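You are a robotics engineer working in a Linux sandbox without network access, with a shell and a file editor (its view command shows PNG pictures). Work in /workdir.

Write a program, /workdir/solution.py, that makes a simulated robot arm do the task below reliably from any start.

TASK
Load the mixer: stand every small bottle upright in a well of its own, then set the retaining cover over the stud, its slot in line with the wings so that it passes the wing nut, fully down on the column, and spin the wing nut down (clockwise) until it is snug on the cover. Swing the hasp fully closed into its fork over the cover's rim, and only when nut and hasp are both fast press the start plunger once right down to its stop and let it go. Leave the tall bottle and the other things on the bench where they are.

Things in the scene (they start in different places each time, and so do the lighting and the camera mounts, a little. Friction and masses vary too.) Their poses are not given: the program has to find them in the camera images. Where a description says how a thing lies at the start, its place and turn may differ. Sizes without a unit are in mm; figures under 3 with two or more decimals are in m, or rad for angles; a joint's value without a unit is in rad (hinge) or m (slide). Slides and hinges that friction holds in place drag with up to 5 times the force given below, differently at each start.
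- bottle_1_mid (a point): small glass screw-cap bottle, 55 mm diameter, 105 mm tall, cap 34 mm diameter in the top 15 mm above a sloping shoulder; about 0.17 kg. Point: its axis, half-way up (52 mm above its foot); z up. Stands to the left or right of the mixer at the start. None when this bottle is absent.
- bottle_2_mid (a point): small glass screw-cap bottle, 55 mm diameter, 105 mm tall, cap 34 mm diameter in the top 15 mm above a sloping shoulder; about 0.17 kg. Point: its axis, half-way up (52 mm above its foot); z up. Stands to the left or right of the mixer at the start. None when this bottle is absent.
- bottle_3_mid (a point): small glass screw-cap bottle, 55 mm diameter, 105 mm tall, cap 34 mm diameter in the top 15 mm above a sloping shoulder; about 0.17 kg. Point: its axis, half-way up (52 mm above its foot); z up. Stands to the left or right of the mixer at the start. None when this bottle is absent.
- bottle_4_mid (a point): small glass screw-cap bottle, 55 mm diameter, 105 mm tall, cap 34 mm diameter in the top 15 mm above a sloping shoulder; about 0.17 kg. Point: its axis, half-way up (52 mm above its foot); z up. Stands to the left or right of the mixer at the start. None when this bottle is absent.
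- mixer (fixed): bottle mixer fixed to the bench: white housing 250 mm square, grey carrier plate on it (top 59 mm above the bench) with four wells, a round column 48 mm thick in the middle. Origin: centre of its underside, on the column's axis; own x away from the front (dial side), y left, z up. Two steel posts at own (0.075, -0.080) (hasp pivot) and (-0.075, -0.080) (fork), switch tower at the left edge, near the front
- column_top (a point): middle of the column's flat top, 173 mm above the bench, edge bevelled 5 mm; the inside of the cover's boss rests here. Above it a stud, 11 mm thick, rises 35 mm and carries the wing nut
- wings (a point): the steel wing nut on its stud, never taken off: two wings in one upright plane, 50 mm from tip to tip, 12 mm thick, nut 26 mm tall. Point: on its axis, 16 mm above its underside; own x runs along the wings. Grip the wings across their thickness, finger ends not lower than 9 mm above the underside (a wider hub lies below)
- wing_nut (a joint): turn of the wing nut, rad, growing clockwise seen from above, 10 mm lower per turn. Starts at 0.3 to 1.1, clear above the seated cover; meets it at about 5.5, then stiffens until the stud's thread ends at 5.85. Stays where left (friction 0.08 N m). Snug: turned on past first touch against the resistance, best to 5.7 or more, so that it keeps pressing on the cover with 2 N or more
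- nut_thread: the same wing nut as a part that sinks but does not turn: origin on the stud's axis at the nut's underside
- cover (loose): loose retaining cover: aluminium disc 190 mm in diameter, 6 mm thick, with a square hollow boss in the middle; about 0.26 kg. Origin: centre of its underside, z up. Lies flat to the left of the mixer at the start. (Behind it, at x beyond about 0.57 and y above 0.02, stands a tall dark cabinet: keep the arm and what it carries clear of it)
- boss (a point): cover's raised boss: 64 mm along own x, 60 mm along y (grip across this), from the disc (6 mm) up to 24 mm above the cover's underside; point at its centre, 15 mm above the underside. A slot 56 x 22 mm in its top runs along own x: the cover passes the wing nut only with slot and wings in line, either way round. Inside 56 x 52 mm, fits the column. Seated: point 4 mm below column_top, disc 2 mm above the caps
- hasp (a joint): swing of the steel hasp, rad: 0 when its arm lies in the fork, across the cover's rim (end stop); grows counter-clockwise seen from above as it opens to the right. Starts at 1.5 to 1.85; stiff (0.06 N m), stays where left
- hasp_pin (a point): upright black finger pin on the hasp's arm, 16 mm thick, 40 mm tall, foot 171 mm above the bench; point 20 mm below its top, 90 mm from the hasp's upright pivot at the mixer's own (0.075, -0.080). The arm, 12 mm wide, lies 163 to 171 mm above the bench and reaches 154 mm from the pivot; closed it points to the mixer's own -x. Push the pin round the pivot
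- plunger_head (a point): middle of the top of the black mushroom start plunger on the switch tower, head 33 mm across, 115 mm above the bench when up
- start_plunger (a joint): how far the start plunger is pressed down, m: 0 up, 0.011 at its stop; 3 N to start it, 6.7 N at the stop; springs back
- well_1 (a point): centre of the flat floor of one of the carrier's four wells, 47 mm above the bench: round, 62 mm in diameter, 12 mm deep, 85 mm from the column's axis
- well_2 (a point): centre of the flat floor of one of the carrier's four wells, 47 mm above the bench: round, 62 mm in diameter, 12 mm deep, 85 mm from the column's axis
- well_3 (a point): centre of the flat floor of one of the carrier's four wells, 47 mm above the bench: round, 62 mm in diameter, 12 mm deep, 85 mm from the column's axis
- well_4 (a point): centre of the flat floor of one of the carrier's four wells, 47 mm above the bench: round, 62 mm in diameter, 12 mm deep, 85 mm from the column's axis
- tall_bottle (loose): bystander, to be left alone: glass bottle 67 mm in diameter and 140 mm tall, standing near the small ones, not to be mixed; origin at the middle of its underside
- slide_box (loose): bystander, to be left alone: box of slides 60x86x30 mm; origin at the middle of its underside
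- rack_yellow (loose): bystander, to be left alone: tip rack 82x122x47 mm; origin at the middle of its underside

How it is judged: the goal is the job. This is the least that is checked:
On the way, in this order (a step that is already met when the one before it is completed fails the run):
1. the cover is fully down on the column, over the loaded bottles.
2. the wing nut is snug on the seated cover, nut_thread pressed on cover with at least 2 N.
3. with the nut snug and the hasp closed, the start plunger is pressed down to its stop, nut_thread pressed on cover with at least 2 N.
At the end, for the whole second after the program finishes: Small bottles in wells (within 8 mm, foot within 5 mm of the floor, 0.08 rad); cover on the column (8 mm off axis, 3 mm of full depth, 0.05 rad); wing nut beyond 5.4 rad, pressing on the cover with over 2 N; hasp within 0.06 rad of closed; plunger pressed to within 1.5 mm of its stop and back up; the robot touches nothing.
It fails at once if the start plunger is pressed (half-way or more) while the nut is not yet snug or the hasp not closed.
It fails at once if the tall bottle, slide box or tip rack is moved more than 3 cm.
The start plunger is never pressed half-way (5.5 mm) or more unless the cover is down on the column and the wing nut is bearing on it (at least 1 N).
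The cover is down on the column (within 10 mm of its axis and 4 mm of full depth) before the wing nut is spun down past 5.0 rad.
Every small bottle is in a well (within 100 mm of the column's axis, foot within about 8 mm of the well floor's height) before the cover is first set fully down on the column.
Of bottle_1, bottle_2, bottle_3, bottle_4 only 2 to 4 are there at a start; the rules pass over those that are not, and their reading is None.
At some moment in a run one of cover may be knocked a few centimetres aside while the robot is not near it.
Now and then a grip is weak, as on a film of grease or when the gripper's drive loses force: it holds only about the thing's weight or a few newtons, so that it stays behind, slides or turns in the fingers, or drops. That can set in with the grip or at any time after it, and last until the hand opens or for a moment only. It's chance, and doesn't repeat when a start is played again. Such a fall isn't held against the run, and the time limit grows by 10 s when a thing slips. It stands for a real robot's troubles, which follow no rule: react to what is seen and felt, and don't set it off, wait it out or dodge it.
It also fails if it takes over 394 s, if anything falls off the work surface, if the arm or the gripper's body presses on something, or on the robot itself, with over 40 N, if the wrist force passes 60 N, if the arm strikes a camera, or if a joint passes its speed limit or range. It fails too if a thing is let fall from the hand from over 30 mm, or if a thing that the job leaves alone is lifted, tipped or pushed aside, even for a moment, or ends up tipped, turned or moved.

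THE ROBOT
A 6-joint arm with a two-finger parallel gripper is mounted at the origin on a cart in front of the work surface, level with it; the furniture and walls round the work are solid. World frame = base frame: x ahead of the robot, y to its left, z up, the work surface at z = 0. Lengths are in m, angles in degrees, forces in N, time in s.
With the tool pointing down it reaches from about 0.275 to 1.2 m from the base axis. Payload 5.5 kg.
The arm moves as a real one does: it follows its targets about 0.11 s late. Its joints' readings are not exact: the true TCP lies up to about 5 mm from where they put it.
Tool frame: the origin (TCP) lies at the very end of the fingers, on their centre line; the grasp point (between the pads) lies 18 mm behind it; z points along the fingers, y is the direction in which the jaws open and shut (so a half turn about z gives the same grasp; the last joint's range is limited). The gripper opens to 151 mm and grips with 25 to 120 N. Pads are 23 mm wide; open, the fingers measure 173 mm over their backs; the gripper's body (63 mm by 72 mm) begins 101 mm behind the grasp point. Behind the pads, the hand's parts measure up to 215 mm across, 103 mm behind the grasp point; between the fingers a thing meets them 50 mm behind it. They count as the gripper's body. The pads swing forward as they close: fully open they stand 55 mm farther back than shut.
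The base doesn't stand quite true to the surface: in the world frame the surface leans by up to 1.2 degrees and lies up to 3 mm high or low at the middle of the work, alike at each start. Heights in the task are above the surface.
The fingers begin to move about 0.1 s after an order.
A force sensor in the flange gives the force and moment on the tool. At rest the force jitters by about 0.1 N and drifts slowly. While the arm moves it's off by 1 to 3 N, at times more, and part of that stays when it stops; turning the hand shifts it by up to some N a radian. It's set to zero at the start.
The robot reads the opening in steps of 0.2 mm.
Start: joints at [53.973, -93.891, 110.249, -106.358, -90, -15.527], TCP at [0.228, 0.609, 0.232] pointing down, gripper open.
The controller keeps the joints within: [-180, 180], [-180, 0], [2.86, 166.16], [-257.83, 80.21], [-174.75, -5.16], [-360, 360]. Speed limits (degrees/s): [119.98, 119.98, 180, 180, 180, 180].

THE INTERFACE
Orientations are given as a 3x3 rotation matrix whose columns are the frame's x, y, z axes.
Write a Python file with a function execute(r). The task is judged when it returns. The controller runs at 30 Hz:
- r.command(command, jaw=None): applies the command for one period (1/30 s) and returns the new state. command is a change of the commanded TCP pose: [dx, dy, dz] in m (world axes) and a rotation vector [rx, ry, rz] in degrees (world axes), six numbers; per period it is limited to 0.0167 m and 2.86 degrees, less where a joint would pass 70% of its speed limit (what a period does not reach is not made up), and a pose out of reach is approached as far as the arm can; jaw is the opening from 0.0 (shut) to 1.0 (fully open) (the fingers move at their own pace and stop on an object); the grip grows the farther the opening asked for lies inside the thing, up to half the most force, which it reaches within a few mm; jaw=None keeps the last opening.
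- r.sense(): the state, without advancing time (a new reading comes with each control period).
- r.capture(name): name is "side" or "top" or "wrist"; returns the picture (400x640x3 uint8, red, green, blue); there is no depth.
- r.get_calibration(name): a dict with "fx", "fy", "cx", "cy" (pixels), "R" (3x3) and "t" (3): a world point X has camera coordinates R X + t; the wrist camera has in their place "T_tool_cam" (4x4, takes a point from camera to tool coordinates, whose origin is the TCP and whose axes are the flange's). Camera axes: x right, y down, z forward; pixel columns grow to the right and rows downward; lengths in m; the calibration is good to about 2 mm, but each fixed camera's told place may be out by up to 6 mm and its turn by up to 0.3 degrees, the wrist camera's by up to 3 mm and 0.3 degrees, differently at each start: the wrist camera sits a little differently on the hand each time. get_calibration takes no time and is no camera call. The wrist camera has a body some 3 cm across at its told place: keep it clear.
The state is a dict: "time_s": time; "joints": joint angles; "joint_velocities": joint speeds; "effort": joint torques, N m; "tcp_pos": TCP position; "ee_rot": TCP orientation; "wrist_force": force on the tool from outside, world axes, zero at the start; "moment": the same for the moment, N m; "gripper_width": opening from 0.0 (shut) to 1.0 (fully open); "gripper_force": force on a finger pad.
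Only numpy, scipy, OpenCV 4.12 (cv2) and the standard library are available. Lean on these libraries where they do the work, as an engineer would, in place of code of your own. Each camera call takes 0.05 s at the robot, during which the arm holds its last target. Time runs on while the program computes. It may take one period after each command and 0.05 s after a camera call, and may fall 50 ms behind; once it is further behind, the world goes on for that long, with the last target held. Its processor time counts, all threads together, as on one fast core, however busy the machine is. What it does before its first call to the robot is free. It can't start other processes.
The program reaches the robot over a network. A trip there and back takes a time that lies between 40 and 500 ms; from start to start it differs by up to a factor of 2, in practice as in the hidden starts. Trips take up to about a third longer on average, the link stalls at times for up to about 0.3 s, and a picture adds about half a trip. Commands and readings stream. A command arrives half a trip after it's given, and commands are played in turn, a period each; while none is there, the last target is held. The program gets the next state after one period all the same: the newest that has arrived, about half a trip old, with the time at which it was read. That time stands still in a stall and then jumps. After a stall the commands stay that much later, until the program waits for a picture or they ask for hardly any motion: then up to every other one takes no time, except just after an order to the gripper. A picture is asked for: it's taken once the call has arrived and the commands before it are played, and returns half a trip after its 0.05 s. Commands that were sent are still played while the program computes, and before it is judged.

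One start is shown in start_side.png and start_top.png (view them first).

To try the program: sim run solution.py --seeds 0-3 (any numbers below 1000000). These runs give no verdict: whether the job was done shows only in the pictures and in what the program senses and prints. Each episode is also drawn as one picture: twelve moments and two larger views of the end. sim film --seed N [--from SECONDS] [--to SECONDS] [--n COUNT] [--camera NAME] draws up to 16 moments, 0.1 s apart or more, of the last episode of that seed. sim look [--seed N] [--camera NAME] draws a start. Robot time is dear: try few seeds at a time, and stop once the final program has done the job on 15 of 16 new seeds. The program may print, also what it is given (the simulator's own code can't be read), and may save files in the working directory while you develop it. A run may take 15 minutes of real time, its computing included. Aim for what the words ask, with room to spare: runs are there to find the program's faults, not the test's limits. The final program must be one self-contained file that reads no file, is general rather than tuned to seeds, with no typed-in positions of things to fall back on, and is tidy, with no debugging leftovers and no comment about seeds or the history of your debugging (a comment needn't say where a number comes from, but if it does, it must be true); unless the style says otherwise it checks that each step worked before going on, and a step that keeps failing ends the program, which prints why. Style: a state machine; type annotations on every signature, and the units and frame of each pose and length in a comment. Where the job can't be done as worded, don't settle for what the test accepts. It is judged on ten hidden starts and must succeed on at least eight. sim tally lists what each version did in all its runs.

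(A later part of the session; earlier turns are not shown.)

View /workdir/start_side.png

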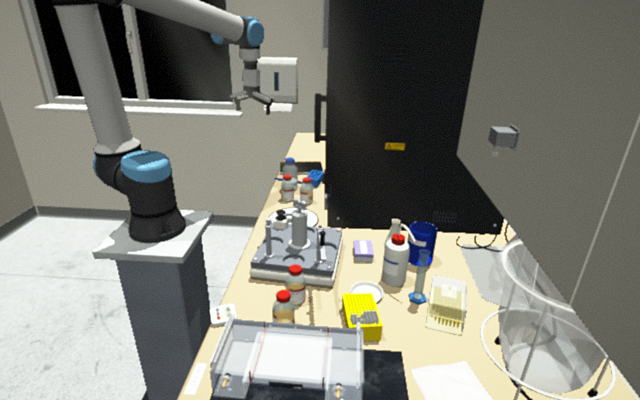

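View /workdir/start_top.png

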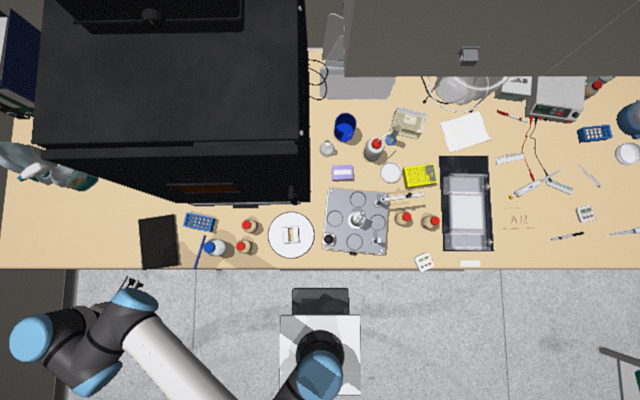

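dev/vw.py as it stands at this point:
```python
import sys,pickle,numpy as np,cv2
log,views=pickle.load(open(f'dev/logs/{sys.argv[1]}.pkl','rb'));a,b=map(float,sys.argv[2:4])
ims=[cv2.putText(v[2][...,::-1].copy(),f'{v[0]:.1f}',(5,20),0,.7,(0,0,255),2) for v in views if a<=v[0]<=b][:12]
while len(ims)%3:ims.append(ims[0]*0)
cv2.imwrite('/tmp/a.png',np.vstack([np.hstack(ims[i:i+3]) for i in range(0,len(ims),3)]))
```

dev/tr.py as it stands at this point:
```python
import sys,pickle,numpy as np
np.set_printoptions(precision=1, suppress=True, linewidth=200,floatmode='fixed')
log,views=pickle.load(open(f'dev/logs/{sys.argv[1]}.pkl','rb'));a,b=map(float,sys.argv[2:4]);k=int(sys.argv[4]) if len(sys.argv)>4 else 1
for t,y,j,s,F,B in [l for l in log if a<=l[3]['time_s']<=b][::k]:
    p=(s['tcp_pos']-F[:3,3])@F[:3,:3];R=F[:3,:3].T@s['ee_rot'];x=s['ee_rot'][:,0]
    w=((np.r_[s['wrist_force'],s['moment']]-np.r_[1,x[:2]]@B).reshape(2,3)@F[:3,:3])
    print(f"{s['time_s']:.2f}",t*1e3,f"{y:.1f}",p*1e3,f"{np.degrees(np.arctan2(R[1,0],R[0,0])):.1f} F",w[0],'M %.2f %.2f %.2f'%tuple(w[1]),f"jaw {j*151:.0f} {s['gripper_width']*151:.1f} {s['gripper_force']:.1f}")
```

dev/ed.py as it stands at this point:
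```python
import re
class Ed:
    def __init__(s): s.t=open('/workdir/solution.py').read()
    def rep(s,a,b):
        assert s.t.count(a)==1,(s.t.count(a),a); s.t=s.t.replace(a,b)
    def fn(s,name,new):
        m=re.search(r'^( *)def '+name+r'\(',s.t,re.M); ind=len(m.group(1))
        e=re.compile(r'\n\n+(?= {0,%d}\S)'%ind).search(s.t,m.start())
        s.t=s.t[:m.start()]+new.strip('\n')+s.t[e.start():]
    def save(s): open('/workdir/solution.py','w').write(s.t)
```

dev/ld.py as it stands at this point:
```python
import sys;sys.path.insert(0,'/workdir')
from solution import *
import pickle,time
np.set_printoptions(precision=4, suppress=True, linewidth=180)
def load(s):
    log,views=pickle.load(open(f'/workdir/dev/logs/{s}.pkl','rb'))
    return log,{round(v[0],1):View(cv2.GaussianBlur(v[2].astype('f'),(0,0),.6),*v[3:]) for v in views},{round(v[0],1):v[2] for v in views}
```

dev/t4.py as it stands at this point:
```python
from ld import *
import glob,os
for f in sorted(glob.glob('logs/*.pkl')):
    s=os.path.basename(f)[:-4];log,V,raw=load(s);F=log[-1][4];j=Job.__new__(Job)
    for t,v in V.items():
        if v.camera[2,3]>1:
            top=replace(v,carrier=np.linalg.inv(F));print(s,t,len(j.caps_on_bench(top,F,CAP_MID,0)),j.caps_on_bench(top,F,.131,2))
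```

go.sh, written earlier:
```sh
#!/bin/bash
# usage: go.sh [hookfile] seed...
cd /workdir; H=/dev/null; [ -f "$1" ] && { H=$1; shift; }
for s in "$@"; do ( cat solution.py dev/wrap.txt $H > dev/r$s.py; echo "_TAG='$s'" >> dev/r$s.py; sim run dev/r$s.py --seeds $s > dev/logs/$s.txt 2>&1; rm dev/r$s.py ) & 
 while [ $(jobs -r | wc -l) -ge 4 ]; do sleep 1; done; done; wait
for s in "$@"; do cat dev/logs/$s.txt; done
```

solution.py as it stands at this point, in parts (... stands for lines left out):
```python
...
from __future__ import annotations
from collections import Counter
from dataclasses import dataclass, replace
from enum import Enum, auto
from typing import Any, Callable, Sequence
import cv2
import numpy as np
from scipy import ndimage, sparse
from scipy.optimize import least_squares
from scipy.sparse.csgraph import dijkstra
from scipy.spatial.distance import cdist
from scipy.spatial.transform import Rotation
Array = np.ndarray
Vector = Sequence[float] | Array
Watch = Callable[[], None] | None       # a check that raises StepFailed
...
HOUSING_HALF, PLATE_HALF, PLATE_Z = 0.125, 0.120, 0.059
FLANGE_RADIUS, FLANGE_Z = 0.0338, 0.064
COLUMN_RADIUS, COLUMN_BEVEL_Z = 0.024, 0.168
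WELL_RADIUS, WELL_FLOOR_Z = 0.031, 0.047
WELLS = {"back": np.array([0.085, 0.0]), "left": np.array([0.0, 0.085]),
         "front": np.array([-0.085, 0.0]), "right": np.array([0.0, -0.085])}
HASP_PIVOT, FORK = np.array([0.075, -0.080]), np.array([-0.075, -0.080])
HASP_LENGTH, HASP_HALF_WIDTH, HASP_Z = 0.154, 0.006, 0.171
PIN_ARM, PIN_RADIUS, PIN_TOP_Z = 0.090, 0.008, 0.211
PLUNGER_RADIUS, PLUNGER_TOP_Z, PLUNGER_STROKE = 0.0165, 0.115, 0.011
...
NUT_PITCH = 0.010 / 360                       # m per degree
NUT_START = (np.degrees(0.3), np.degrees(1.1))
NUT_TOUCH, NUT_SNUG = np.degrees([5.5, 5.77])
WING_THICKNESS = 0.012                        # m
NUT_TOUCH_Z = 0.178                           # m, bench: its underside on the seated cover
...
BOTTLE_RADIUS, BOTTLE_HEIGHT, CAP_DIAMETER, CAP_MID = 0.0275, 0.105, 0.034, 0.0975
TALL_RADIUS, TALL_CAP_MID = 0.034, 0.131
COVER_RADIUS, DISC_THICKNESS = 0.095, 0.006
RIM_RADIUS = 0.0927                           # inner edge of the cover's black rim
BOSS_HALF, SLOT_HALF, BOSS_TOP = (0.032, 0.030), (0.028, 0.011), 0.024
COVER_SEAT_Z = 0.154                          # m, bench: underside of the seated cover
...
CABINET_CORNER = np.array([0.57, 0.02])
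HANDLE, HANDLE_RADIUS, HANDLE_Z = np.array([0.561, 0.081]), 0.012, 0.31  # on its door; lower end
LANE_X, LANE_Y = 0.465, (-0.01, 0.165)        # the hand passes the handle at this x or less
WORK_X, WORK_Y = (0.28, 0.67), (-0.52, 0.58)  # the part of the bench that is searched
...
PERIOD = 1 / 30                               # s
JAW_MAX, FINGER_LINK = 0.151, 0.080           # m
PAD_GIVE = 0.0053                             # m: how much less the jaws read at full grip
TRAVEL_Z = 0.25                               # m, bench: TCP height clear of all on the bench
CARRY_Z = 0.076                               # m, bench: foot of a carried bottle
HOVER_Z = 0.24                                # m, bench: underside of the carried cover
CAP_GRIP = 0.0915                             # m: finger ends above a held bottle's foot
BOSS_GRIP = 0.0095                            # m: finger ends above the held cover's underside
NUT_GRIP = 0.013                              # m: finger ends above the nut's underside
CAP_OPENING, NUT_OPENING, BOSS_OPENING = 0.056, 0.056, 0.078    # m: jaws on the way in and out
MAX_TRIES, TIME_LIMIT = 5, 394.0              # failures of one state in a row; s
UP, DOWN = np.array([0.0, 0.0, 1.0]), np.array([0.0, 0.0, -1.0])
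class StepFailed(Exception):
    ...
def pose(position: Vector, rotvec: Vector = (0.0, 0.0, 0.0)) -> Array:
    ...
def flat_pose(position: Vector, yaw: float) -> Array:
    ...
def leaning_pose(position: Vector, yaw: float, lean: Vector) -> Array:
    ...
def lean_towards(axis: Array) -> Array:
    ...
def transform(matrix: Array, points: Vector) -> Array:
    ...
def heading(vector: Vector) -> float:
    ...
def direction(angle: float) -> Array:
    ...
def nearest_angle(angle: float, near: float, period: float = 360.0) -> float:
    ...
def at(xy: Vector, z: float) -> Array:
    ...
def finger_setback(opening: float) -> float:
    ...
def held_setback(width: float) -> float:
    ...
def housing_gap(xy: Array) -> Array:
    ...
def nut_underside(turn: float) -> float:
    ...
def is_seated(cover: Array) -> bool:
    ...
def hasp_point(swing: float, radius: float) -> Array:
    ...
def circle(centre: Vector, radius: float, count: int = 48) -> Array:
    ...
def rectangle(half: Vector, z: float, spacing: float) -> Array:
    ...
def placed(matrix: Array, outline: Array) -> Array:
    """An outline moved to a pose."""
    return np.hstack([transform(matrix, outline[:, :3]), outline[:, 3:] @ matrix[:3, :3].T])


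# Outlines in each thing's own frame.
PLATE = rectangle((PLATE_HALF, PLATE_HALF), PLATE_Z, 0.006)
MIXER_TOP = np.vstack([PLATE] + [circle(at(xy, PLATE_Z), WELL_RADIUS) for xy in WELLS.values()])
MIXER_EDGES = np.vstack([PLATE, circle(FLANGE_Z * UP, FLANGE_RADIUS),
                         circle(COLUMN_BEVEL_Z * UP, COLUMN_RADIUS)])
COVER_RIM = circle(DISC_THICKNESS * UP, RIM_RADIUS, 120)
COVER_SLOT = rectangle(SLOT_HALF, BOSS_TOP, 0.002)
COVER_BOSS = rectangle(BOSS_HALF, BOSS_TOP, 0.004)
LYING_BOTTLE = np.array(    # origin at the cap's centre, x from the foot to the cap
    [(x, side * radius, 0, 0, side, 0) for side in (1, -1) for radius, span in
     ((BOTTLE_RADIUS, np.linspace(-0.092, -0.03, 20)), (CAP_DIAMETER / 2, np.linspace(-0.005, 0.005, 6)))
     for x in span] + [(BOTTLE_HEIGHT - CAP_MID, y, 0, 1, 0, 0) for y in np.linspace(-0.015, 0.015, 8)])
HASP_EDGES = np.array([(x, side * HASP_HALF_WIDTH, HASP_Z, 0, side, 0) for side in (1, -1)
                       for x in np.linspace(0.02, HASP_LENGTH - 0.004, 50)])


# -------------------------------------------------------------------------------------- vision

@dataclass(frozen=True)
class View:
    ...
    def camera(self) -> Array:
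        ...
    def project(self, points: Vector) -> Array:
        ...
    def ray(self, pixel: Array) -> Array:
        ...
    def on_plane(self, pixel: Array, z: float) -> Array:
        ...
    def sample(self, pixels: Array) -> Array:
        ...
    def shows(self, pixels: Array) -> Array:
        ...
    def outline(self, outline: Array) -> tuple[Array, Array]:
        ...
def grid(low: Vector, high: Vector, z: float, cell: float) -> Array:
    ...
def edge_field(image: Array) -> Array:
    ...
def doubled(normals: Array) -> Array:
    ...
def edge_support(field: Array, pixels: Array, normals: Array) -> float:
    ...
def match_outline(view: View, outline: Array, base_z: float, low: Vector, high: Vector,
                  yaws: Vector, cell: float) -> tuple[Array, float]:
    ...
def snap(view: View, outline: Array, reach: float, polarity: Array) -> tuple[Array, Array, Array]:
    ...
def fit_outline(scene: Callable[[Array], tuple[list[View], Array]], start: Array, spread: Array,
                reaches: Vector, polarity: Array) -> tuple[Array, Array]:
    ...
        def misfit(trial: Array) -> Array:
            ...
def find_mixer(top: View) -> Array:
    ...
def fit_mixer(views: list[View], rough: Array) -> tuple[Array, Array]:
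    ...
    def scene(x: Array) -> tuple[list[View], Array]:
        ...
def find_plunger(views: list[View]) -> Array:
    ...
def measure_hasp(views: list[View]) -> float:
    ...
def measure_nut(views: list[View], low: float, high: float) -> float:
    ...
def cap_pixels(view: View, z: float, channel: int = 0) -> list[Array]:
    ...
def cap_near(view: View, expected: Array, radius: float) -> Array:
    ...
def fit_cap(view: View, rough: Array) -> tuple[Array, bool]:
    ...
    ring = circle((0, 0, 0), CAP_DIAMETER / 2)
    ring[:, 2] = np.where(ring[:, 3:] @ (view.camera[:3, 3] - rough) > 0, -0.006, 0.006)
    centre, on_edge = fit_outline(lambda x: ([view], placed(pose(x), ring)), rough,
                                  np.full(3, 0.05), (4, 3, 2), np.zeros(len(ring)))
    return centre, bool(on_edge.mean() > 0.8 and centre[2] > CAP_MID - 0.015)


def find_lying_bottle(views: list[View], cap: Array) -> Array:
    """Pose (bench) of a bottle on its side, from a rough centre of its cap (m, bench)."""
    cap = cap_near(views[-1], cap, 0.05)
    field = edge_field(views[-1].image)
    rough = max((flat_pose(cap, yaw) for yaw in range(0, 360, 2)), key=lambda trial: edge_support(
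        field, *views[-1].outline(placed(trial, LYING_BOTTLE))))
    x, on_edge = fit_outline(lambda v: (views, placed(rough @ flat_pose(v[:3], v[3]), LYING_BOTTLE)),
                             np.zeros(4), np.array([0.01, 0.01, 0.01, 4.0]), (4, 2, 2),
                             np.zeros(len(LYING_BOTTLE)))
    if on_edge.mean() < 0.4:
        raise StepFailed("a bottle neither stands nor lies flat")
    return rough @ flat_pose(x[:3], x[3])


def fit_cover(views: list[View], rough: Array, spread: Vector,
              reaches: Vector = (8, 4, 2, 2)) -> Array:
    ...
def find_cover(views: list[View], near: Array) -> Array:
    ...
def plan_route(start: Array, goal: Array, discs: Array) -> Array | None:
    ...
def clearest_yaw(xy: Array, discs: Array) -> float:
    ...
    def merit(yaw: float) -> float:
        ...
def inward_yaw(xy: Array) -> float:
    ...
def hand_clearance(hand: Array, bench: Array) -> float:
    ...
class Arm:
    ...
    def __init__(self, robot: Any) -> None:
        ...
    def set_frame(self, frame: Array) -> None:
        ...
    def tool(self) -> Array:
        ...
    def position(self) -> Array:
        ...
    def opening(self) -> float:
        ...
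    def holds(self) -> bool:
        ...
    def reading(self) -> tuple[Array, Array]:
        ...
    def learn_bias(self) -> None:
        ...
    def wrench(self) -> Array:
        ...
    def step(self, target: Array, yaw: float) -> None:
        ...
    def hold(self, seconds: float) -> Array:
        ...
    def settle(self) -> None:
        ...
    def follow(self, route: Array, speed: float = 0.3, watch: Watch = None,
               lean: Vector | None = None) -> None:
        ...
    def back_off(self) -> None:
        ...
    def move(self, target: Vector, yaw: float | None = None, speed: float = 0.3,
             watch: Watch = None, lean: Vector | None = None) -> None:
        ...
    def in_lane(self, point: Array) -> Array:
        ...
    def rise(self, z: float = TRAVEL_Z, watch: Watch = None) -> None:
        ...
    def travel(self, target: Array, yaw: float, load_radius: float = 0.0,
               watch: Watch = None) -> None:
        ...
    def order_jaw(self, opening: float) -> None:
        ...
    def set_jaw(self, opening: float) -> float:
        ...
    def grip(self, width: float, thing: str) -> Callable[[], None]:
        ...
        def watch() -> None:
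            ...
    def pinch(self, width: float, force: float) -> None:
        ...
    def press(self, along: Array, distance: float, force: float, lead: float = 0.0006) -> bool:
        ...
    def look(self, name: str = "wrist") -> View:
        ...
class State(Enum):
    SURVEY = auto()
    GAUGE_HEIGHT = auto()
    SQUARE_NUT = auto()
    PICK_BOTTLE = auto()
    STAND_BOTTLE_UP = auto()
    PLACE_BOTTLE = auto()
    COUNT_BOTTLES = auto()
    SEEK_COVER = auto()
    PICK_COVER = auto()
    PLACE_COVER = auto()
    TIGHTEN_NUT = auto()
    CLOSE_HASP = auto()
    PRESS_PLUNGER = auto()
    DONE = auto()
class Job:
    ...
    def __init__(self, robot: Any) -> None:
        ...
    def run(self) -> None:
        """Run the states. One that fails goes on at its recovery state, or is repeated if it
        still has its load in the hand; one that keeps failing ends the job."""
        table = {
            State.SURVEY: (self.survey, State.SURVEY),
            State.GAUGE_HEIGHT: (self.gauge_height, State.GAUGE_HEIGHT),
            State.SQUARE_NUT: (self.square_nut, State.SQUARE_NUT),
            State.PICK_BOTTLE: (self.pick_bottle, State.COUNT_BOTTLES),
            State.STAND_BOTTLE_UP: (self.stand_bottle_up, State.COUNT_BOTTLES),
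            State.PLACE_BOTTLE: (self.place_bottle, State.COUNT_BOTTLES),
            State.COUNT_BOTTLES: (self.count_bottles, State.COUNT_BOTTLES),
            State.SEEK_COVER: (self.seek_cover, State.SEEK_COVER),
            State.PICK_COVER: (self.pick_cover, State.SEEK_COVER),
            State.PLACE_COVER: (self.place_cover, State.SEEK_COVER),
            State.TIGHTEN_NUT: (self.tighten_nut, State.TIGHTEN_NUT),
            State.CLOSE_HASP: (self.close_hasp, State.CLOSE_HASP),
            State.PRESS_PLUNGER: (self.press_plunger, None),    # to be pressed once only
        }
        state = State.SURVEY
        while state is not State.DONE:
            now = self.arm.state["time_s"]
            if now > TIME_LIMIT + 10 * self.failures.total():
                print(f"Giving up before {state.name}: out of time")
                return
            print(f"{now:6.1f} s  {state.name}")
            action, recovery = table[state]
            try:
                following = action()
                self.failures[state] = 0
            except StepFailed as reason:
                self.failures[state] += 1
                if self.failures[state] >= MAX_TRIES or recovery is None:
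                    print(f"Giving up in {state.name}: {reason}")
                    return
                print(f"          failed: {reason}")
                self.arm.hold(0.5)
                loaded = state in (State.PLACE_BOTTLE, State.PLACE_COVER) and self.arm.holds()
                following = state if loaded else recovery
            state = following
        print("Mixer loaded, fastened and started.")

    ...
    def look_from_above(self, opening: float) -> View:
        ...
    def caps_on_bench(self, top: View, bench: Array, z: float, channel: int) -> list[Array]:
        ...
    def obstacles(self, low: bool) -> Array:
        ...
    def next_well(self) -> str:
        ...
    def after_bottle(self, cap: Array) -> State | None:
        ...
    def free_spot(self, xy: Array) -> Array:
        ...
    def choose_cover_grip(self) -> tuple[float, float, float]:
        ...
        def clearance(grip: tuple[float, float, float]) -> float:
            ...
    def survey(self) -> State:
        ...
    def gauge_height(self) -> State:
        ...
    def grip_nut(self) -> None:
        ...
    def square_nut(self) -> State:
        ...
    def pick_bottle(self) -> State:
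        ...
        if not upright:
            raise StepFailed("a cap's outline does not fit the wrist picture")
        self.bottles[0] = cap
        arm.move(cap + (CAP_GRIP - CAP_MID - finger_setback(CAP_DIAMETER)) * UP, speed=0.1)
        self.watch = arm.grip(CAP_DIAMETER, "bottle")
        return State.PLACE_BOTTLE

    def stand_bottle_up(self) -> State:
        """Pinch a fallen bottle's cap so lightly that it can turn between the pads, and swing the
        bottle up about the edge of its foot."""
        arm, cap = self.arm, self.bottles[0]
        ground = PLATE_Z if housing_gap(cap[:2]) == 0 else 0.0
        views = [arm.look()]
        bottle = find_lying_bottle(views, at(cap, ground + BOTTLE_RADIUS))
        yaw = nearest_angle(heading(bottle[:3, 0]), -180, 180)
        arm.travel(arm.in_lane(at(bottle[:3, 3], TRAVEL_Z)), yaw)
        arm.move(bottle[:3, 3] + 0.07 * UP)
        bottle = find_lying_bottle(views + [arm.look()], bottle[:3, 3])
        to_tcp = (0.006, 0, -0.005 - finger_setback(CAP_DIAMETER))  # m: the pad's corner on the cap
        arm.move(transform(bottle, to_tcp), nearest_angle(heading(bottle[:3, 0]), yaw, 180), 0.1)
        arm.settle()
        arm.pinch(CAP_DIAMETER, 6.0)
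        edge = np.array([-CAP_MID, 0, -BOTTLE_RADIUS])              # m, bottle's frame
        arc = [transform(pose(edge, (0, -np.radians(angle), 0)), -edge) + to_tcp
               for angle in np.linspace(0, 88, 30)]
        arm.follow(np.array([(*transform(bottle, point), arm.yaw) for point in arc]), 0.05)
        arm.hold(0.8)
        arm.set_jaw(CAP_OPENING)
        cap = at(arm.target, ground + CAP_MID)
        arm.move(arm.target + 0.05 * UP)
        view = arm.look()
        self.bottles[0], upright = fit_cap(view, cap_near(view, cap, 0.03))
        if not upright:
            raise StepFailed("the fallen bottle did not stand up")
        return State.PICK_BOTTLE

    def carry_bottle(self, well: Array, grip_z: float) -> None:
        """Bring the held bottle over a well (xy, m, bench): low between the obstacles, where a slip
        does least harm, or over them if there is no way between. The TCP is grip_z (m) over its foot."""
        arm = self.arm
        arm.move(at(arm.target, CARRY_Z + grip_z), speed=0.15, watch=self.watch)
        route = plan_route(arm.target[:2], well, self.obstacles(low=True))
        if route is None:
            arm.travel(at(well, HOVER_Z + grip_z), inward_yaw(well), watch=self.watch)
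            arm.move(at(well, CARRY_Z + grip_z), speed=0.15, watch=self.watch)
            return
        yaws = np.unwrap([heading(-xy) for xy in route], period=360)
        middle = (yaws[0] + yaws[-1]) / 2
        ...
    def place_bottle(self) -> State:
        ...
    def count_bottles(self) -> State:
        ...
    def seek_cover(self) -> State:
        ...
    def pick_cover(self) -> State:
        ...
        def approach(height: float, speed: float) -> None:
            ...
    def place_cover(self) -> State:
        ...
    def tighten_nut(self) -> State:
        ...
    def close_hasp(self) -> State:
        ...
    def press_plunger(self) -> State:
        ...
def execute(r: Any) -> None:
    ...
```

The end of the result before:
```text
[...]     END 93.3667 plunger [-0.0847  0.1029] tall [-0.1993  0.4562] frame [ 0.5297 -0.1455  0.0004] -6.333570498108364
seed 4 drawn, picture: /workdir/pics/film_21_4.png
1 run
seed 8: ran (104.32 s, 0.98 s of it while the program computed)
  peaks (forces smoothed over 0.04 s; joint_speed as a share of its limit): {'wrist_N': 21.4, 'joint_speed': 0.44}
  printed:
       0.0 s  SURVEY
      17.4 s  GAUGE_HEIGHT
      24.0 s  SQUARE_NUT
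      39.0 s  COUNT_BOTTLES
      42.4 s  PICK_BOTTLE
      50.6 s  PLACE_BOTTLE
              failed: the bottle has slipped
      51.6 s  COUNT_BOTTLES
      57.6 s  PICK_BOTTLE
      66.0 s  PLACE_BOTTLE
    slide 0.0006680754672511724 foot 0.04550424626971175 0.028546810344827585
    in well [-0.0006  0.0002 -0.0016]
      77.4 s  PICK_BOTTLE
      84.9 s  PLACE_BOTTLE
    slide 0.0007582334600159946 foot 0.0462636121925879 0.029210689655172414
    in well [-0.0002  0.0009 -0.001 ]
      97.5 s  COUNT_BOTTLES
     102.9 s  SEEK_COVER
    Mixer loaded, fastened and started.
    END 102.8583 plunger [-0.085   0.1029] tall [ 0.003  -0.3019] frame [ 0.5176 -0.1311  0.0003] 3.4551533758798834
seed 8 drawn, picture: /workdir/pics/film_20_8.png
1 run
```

```bash
cd /workdir; cat > dev/hA.txt <<'E'
def _hook(job):
    def sq():
        a=job.arm
        for k in range(len(_ANG)):
            job.pick_bottle();cap=job.bottles.pop(0);d=direction(_ANG[k]);ax=np.cross(UP,d)
            a.rise(a.target[2]+.002);edge=at(cap+.0275*d,.002);r0=a.target-edge
            for t in range(1,41):
                a.lean=ax[:2]*t;a.step(edge+Rotation.from_rotvec(ax*t,degrees=True).apply(r0),a.yaw)
            a.hold(.5);a.set_jaw(.07);a.move(a.target+.04*Rotation.from_rotvec(ax*40,degrees=True).apply(UP));a.rise()
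        return State.COUNT_BOTTLES
    job.square_nut=sq
    job.seek_cover=lambda:State.DONE
E
(cat dev/hA.txt; echo "_ANG=(-100,-110)") > dev/hA4.txt; (cat dev/hA.txt; echo "_ANG=(-60,100)") > dev/hA8.txt; sed -i 's/_D=25/_D=70/' dev/hB.txt
(dev/go.sh dev/hA4.txt 4 & dev/go.sh dev/hA8.txt 8 & dev/go.sh dev/hB.txt 6; wait)
```

```text
seed 8: stopped at 63.18 s: the arm or the gripper's body pressed on something with over 40 N (gripper body on gel_tank_c8) (63.18 s, 0.82 s of it while the program computed)
  peaks (forces smoothed over 0.04 s; joint_speed as a share of its limit): {'wrist_N': 34.11, 'joint_speed': 0.44}
  printed:
       0.0 s  SURVEY
      17.3 s  GAUGE_HEIGHT
      23.7 s  SQUARE_NUT
      50.1 s  COUNT_BOTTLES
      53.1 s  PICK_BOTTLE
      58.0 s  STAND_BOTTLE_UP
seed 8 drawn, picture: /workdir/pics/film_23_8.png
1 run
seed 4: stopped at 66.06 s: the force at the wrist passed 60 N (66.06 s, 1.09 s of it while the program computed)
  peaks (forces smoothed over 0.04 s; joint_speed as a share of its limit): {'wrist_N': 60.1, 'joint_speed': 0.44}
  printed:
       0.0 s  SURVEY
      18.4 s  GAUGE_HEIGHT
      24.2 s  SQUARE_NUT
      52.4 s  COUNT_BOTTLES
      56.0 s  PICK_BOTTLE
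      61.1 s  STAND_BOTTLE_UP
seed 4 drawn, picture: /workdir/pics/film_24_4.png
1 run
seed 6: ran (104.65 s, 1.18 s of it while the program computed)
  peaks (forces smoothed over 0.04 s; joint_speed as a share of its limit): {'wrist_N': 24.26, 'joint_speed': 0.44}
  printed:
       0.0 s  SURVEY
      18.7 s  GAUGE_HEIGHT
      27.7 s  SQUARE_NUT
      33.6 s  SEEK_COVER
    cover from above [-0.0778  0.2664  0.    ] 0.8762784004211426
      40.0 s  PICK_COVER
    cover [-0.0767  0.2724 -0.0003] [-0.0047  0.0007  1.    ] -199.78956476930315 -180.0 0.0 0.0
      50.8 s  PLACE_COVER
              failed: staged
      66.8 s  SEEK_COVER
    cover from above [ 0.0062 -0.0096  0.154 ] 0.9007312655448914
      71.7 s  PICK_COVER
    cover [ 0.0008 -0.      0.1912] [0.0201 0.0051 0.9998] -168.8036054694165 -180.0 0.0 0.0
      82.0 s  PLACE_COVER
    held [-0.0003 -0.0001  0.2398] [0.0006 0.0012 1.    ]
    seat 0.15289709902324658
    seated [ 0.0003 -0.0003  0.1524] [0.0021 0.0051 1.    ]
     103.1 s  TIGHTEN_NUT
    Mixer loaded, fastened and started.
    END 103.1167 plunger [-0.085   0.1029] tall [-0.1392  0.4225] frame [ 0.5216 -0.1505  0.0004] -2.2260653999072484
seed 6 drawn, picture: /workdir/pics/film_25_6.png
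1 run
```

```bash
cd /workdir; python3 dev/vw.py 8 52 70; cp /tmp/a.png /tmp/b.png; python3 dev/vw.py 4 55 70; python3 -c "
import cv2,numpy as np;cv2.imwrite('/tmp/a.png',np.vstack([cv2.imread('/tmp/a.png'),cv2.imread('/tmp/b.png')]))"; python3 dev/tr.py 4 63 67 6;python3 dev/tr.py 8 60 64 8
```

View /tmp/a.png

```text
63.01 [ -45.5 -354.0  250.0] -262.5 [ -45.2 -350.3  250.0] 114.4 F [ 0.2 -0.2  0.0] M 0.03 -0.01 0.01 jaw 56 56.0 0.0
63.23 [ -45.6 -354.6  249.2] -265.3 [ -45.4 -353.2  250.0] 101.3 F [-0.0  0.5  0.4] M 0.02 -0.00 0.00 jaw 56 56.0 0.0
63.42 [ -45.6 -354.6  228.6] -265.3 [ -45.5 -354.5  250.0] 95.5 F [ 0.2  0.0 -0.2] M 0.03 -0.00 0.01 jaw 56 56.0 0.0
63.61 [ -45.6 -354.6  180.4] -265.3 [ -45.4 -354.9  243.5] 94.8 F [-0.7  0.8  1.7] M 0.03 -0.02 -0.01 jaw 56 56.0 0.0
63.81 [ -45.6 -354.6  128.3] -265.3 [ -45.3 -355.0  211.7] 94.8 F [-0.3  0.1  1.6] M 0.03 -0.01 -0.01 jaw 56 56.0 0.0
64.03 [ -45.6 -354.6  103.1] -265.3 [ -45.5 -354.7  150.3] 94.7 F [-1.4 -0.9 -1.2] M 0.01 -0.01 -0.00 jaw 56 56.0 0.0
64.22 [ -45.6 -354.6  100.8] -265.3 [ -45.8 -354.4  113.2] 94.7 F [-0.3 -0.4 -1.5] M 0.00 -0.02 0.00 jaw 56 56.0 0.0
64.42 [ -45.6 -354.6  100.8] -265.3 [ -45.7 -354.4  100.9] 94.7 F [ 0.6  0.3 -0.5] M 0.00 -0.02 0.00 jaw 56 56.0 0.0
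65.05 [ -45.6 -354.7  100.1] -265.4 [ -45.6 -354.6  100.8] 94.7 F [0.2 0.1 0.1] M 0.02 -0.01 0.01 jaw 56 56.0 0.0
65.25 [ -45.6 -355.4   92.0] -266.5 [ -45.5 -354.7  100.7] 94.7 F [0.2 0.3 0.4] M 0.02 -0.02 -0.01 jaw 56 56.0 0.0
65.45 [ -45.5 -356.9   75.3] -268.8 [ -45.5 -355.1   96.9] 94.2 F [-0.1  0.2  0.4] M 0.03 -0.01 -0.00 jaw 56 56.0 0.0
65.64 [ -45.5 -358.6   56.2] -271.4 [ -45.4 -356.2   85.3] 92.6 F [ 0.4 -0.2 -0.3] M 0.03 -0.01 -0.01 jaw 56 56.0 0.0
65.84 [ -45.5 -360.3   37.3] -274.0 [ -45.5 -357.7   66.7] 90.1 F [-0.1  1.0  1.0] M 0.04 -0.00 -0.00 jaw 56 56.0 0.0
60.02 [ -54.4 -345.2  250.0] -258.8 [ -54.9 -343.2  250.0] 113.9 F [ 0.6 -0.4  0.6] M 0.02 -0.01 0.00 jaw 56 56.0 0.0
60.17 [ -54.2 -346.0  249.3] -263.9 [ -54.5 -344.7  250.0] 104.2 F [ 0.2  0.1 -0.3] M 0.01 -0.01 -0.02 jaw 56 56.0 0.0
60.55 [ -54.2 -346.0  216.7] -263.9 [ -54.2 -346.0  249.9] 96.4 F [0.5 0.3 0.3] M 0.04 -0.00 -0.00 jaw 56 56.0 0.0
60.82 [ -54.2 -346.0  144.3] -263.9 [ -54.0 -346.4  229.0] 96.1 F [0.4 0.7 2.2] M 0.03 -0.00 0.01 jaw 56 56.0 0.0
61.08 [ -54.2 -346.0   88.2] -263.9 [ -54.0 -346.3  164.1] 96.1 F [1.0 0.7 2.7] M 0.02 0.01 -0.01 jaw 56 56.0 0.0
61.36 [ -54.2 -346.0   77.1] -263.9 [ -54.4 -345.8   97.3] 96.1 F [ 0.1 -0.3 -0.0] M 0.00 -0.01 0.00 jaw 56 56.0 0.0
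61.62 [ -54.2 -346.0   77.1] -263.9 [ -54.4 -345.7   77.2] 96.1 F [-0.1 -0.2 -0.6] M 0.02 -0.01 -0.01 jaw 56 56.0 0.0
62.21 [ -54.3 -346.6   74.6] -263.9 [ -54.2 -346.0   77.1] 96.1 F [-0.0 -0.3  0.1] M 0.03 -0.01 -0.02 jaw 56 56.0 0.0
62.48 [ -54.8 -350.5   57.8] -263.9 [ -54.3 -347.4   71.8] 96.1 F [ 0.2 -0.3  0.4] M 0.03 -0.00 -0.01 jaw 56 56.0 0.0
62.73 [ -55.6 -356.5   32.2] -264.0 [ -54.9 -351.9   52.4] 96.0 F [ 0.2 -0.4 -0.5] M 0.02 0.01 -0.00 jaw 56 56.0 0.0
63.00 [ -56.3 -361.6   10.3] -264.0 [ -55.7 -357.4   26.7] 96.0 F [ 2.4 12.4  2.8] M 4.40 -0.58 -0.50 jaw 56 56.0 0.0
```

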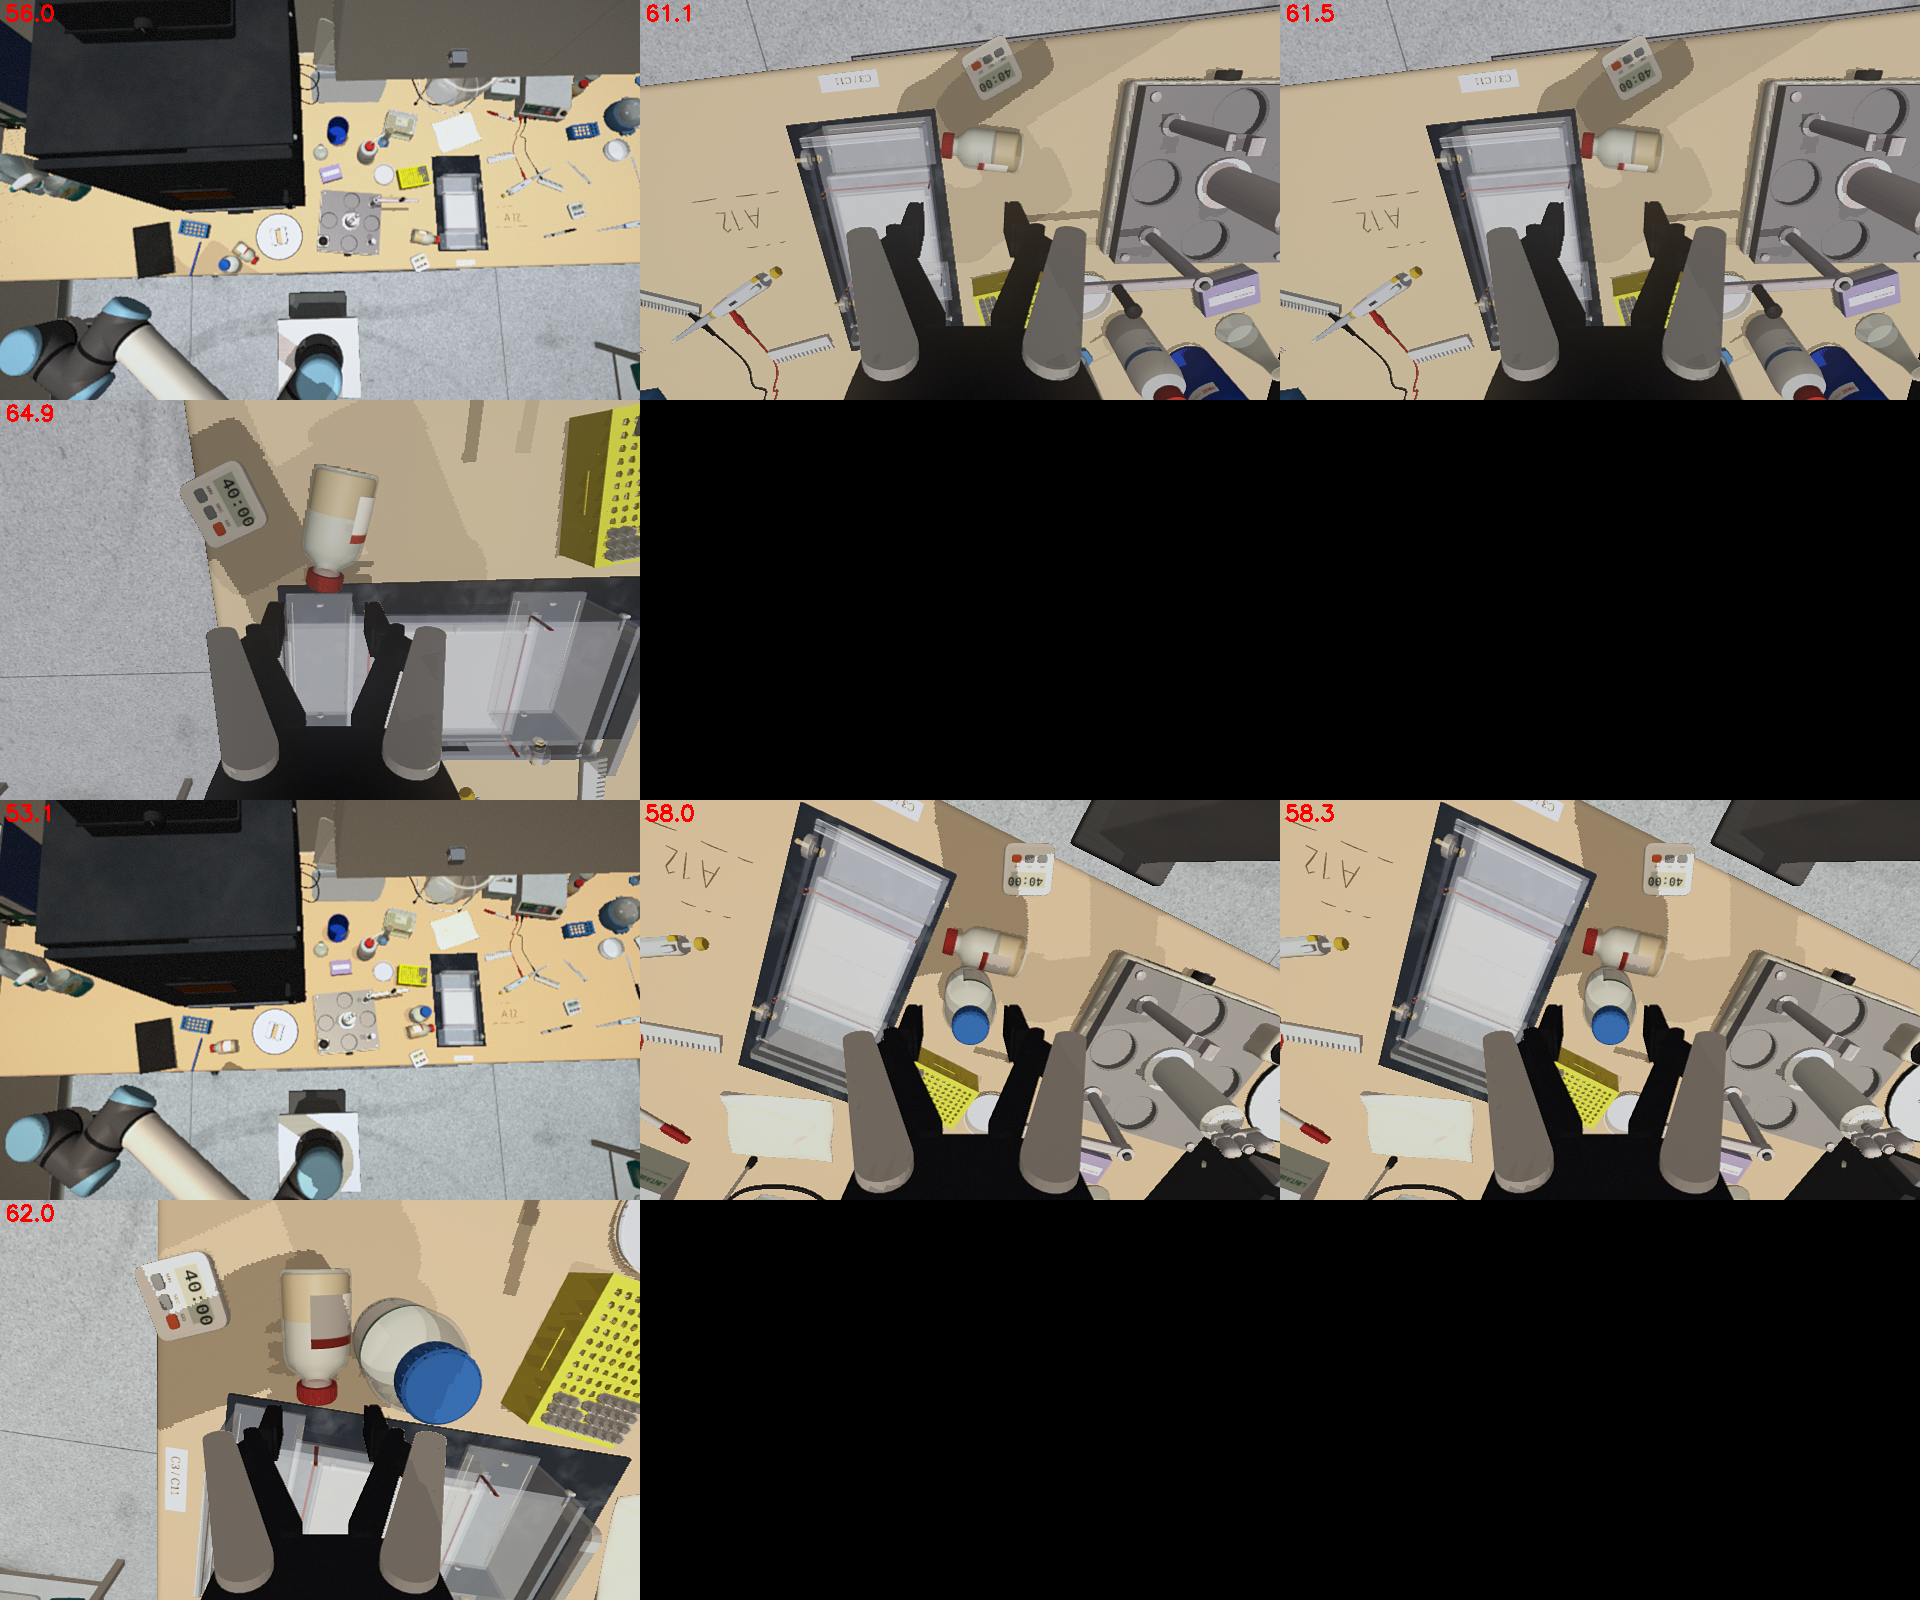

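```bash
cd /workdir; python3 - <<'E'
import sys;sys.path.insert(0,'dev')
from ed import Ed
e=Ed()
e.fn('find_lying_bottle','''
def find_fallen_bottle(views: list[View], rough: Array) -> tuple[Array, float, float]:
    """A bottle that lies or leans with the edge of its foot on the bench or the plate: its cap's
    centre (m, bench), triangulated near a rough one, and its axis' heading and slope (degrees)."""
    pixels = [view.project(cap_near(view, rough, 0.05)) for view in views]
    cap = least_squares(lambda point: np.concatenate(
        [view.project(point) - pixel for view, pixel in zip(views, pixels)]), rough).x
    fields = [edge_field(view.image) for view in views]
    trials = []
    for ground in (0.0, PLATE_Z):
        sine = (cap[2] - ground) / np.hypot(CAP_MID, BOTTLE_RADIUS)
        if 0.2 < sine < 1:
            slope = max(np.arcsin(sine) - np.arctan2(BOTTLE_RADIUS, CAP_MID), 0.0)     # rad
            for yaw in range(0, 360, 2):
                outline = placed(flat_pose(cap, yaw) @ pose((0, 0, 0), (0, -slope, 0)), LYING_BOTTLE)
                support = np.mean([edge_support(field, *view.outline(outline))
                                   for view, field in zip(views, fields)])
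                trials.append((support, yaw, float(np.degrees(slope))))
    support, yaw, slope = max(trials, default=(0.0, 0, 0.0))
    print("fallen", cap, support, yaw, slope)  # DEV
    if support < 0.2:
        raise StepFailed("cannot tell how a fallen bottle lies")
    return cap, yaw, slope
''')
i=e.t.index("LYING_BOTTLE = ");j=e.t.index("HASP_EDGES = ")
e.t=e.t[:i]+'''LYING_BOTTLE = np.array(                      # origin at the cap's centre, x away from the foot
    [(x, side * BOTTLE_RADIUS, 0, 0, side, 0) for side in (1, -1)
     for x in np.linspace(-0.094, -0.034, 24)]
    + [(-CAP_MID, y, 0, -1, 0, 0) for y in np.linspace(-0.024, 0.024, 12)])
'''+e.t[j:]
e.fn('stand_bottle_up','''
    def stand_bottle_up(self) -> State:
        """Pinch a fallen bottle's cap so lightly that it can turn between the pads, and swing the
        bottle up about the edge of its foot."""
        arm, cap, opening = self.arm, at(self.bottles[0], 0.05), 0.046
        arm.order_jaw(opening)
        views = []
        for aside in (0.08, -0.08):
            arm.travel(arm.in_lane(at(cap + (-0.02, aside, 0), TRAVEL_Z)), -180)
            views.append(arm.look())
        cap, axis, slope = find_fallen_bottle(views, cap)
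        arm.travel(arm.in_lane(at(cap, TRAVEL_Z)), nearest_angle(axis, -180, 180))
        arm.move(cap + 0.06 * UP, speed=0.15)
        cap, axis, slope = find_fallen_bottle(views + [arm.look()], cap)

        arm_of_cap = np.array([CAP_MID, 0, BOTTLE_RADIUS])          # m, from the edge of the foot
        arc = np.array([Rotation.from_euler("yz", (-angle, axis), degrees=True).apply(arm_of_cap)
                        for angle in np.linspace(slope, 88, 30)])
        arc += cap - arc[0]
        pinched = arc + 0.005 * direction(axis) + (0.005 + finger_setback(CAP_DIAMETER)) * DOWN
        if np.linalg.norm(pinched[:, :2] - self.tall, axis=1).min() < TALL_RADIUS + 0.05:
            raise StepFailed("a fallen bottle lies too near the tall one")
        arm.move(pinched[0] + 0.025 * UP, nearest_angle(axis, arm.yaw, 180), 0.03)
        if arm.press(DOWN, 0.025, 4.0, 0.0008):
            raise StepFailed("there is no room for the fingers at a fallen bottle's cap")
        arm.pinch(CAP_DIAMETER, 4.0)
        arm.follow(np.column_stack([pinched, np.full(len(arc), arm.yaw)]), 0.05)
        arm.hold(0.8)
        arm.set_jaw(CAP_OPENING)
        arm.move(arm.target + 0.05 * UP)
        view = arm.look()
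        self.bottles[0], upright = fit_cap(view, cap_near(view, arc[-1], 0.03))
        if not upright:
            raise StepFailed("the fallen bottle did not stand up")
        return State.PICK_BOTTLE
''')
e.save()
E
cd dev; cat > t4.py <<'E'
from ld import *
for s,ts,c in((4,(61.5,64.9),(-.045,-.355,.05)),(8,(58.3,62.0),(-.054,-.35,.05))):
    log,V,raw=load(s);t=time.time();find_fallen_bottle([V[t] for t in ts],np.array(c));print(time.time()-t)
E
python3 t4.py; cd ..; (cat dev/hA.txt; echo "_ANG=(-15,-80)") > dev/hA4.txt; (cat dev/hA.txt; echo "_ANG=(-140,150)") > dev/hA8.txt
(dev/go.sh dev/hA4.txt 4 & dev/go.sh dev/hA8.txt 8 ; wait)
```

```text
fallen [-0.0451 -0.3555  0.0292] 0.5769473191492018 262 0.9871283490635043
0.20551800727844238
fallen [-0.0596 -0.3477  0.0304] 0.5441611165722122 276 1.7189539041686661
0.2446577548980713
seed 4: stopped at 48.39 s: the arm or the gripper's body pressed on something with over 40 N (arm wrist2 on gel_imager_c14) (48.39 s, 0.78 s of it while the program computed)
  peaks (forces smoothed over 0.04 s; joint_speed as a share of its limit): {'wrist_N': 24.33, 'joint_speed': 0.44}
  printed:
       0.0 s  SURVEY
      18.4 s  GAUGE_HEIGHT
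      24.0 s  SQUARE_NUT
seed 4 drawn, picture: /workdir/pics/film_26_4.png
1 run
seed 8: ran (138.63 s, 1.86 s of it while the program computed)
  peaks (forces smoothed over 0.04 s; joint_speed as a share of its limit): {'wrist_N': 21.91, 'joint_speed': 0.45}
  printed:
       0.0 s  SURVEY
      17.2 s  GAUGE_HEIGHT
      23.6 s  SQUARE_NUT
      50.1 s  COUNT_BOTTLES
      53.1 s  PICK_BOTTLE
      57.9 s  STAND_BOTTLE_UP
    fallen [-0.0783 -0.3302  0.0302] 0.5735433994772924 250 1.575332876618244
    fallen [-0.0774 -0.3301  0.0292] 0.5225690083508399 250 1.0022815378099816
              failed: a fallen bottle lies too near the tall one
      65.0 s  COUNT_BOTTLES
      71.3 s  PICK_BOTTLE
      76.1 s  STAND_BOTTLE_UP
    fallen [-0.0783 -0.3302  0.0302] 0.5739195768481775 250 1.5796383193127894
    fallen [-0.0774 -0.3301  0.0292] 0.5226191272289048 250 1.0151318991045624
              failed: a fallen bottle lies too near the tall one
      83.1 s  COUNT_BOTTLES
      89.3 s  PICK_BOTTLE
      94.2 s  STAND_BOTTLE_UP
    fallen [-0.0783 -0.3302  0.0302] 0.5746475362035488 250 1.5683078137481772
    fallen [-0.0774 -0.3301  0.0292] 0.5242182466717751 250 1.0039455142912481
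              failed: a fallen bottle lies too near the tall one
     101.2 s  COUNT_BOTTLES
     107.5 s  PICK_BOTTLE
     112.3 s  STAND_BOTTLE_UP
    fallen [-0.0783 -0.3302  0.0301] 0.5724662172958699 250 1.5539512638422854
    fallen [-0.0774 -0.3301  0.0292] 0.5240771003637211 250 0.9943613637762793
              failed: a fallen bottle lies too near the tall one
     119.7 s  COUNT_BOTTLES
     125.9 s  PICK_BOTTLE
     130.6 s  STAND_BOTTLE_UP
    fallen [-0.0783 -0.3302  0.0302] 0.5742068932741973 250 1.5748499622568084
    fallen [-0.0774 -0.3301  0.0292] 0.5229499269370318 250 1.0115091734131005
    Giving up in STAND_BOTTLE_UP: a fallen bottle lies too near the tall one
    END 137.0167 plunger [-0.085   0.1029] tall [ 0.003  -0.3019] frame [ 0.5176 -0.1311  0.0003] 3.454196612540502
seed 8 drawn, picture: /workdir/pics/film_27_8.png
1 run
```

```bash
cd /workdir; (cat dev/hA.txt; echo "_ANG=(-165,)") > dev/hA4.txt; (sed 's/        a=job.arm$/        a=job.arm;job.bottles.reverse()/' dev/hA.txt; echo "_ANG=(150,)") > dev/hA8.txt
(dev/go.sh dev/hA4.txt 4 & dev/go.sh dev/hA8.txt 8 ; wait)
```

```text
seed 8: stopped at 122.79 s: the arm or the gripper's body pressed on something with over 40 N (arm wrist2 on gel_imager_c13) (122.79 s, 1.26 s of it while the program computed)
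  peaks (forces smoothed over 0.04 s; joint_speed as a share of its limit): {'wrist_N': 21.32, 'joint_speed': 0.47}
  printed:
       0.0 s  SURVEY
      17.3 s  GAUGE_HEIGHT
      23.8 s  SQUARE_NUT
      38.6 s  COUNT_BOTTLES
      41.7 s  PICK_BOTTLE
      49.8 s  PLACE_BOTTLE
    slide -0.00017955748724257647 foot 0.04562576508887892 0.029210689655172414
    in well [ 0.      0.0006 -0.0015]
      62.2 s  PICK_BOTTLE
      66.5 s  STAND_BOTTLE_UP
    fallen [-0.1381  0.4815  0.0231] 0.4383976223603743 154 0.0
    fallen [-0.1384  0.4814  0.0232] 0.45153272794285176 152 0.0
              failed: a bottle is not where it was expected
      93.6 s  COUNT_BOTTLES
      96.9 s  PICK_BOTTLE
      99.2 s  STAND_BOTTLE_UP
    fallen [-0.0361  0.4611  0.024 ] 0.39408617484277714 168 0.0
    fallen [-0.0361  0.4611  0.0234] 0.4361880514670826 168 0.0
seed 8 drawn, picture: /workdir/pics/film_28_8.png
1 run
seed 4: ran (128.53 s, 1.05 s of it while the program computed)
  peaks (forces smoothed over 0.04 s; joint_speed as a share of its limit): {'wrist_N': 22.87, 'joint_speed': 0.44}
  printed:
       0.0 s  SURVEY
      18.4 s  GAUGE_HEIGHT
      23.9 s  SQUARE_NUT
      38.3 s  COUNT_BOTTLES
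      43.7 s  PICK_BOTTLE
      48.2 s  STAND_BOTTLE_UP
    fallen [-0.1395 -0.2422  0.025 ] 0.5117242325445353 180 0.0
    fallen [-0.1396 -0.2418  0.0258] 0.5862128007394127 182 0.0
      77.8 s  PICK_BOTTLE
      84.2 s  PLACE_BOTTLE
    slide -5.2623931896089715e-05 foot 0.04624131060252787 0.029210689655172414
    in well [ 0.0001  0.0003 -0.0013]
      98.0 s  PICK_BOTTLE
     106.6 s  PLACE_BOTTLE
    slide 0.0006412163795511683 foot 0.04659854864586346 0.02898939655172414
    in well [-0.0002  0.0005 -0.0003]
     121.4 s  COUNT_BOTTLES
     127.0 s  SEEK_COVER
    Mixer loaded, fastened and started.
    END 127.0083 plunger [-0.0847  0.1029] tall [-0.1992  0.4562] frame [ 0.5297 -0.1455  0.0004] -6.326887988930056
seed 4 drawn, picture: /workdir/pics/film_29_4.png
1 run
```

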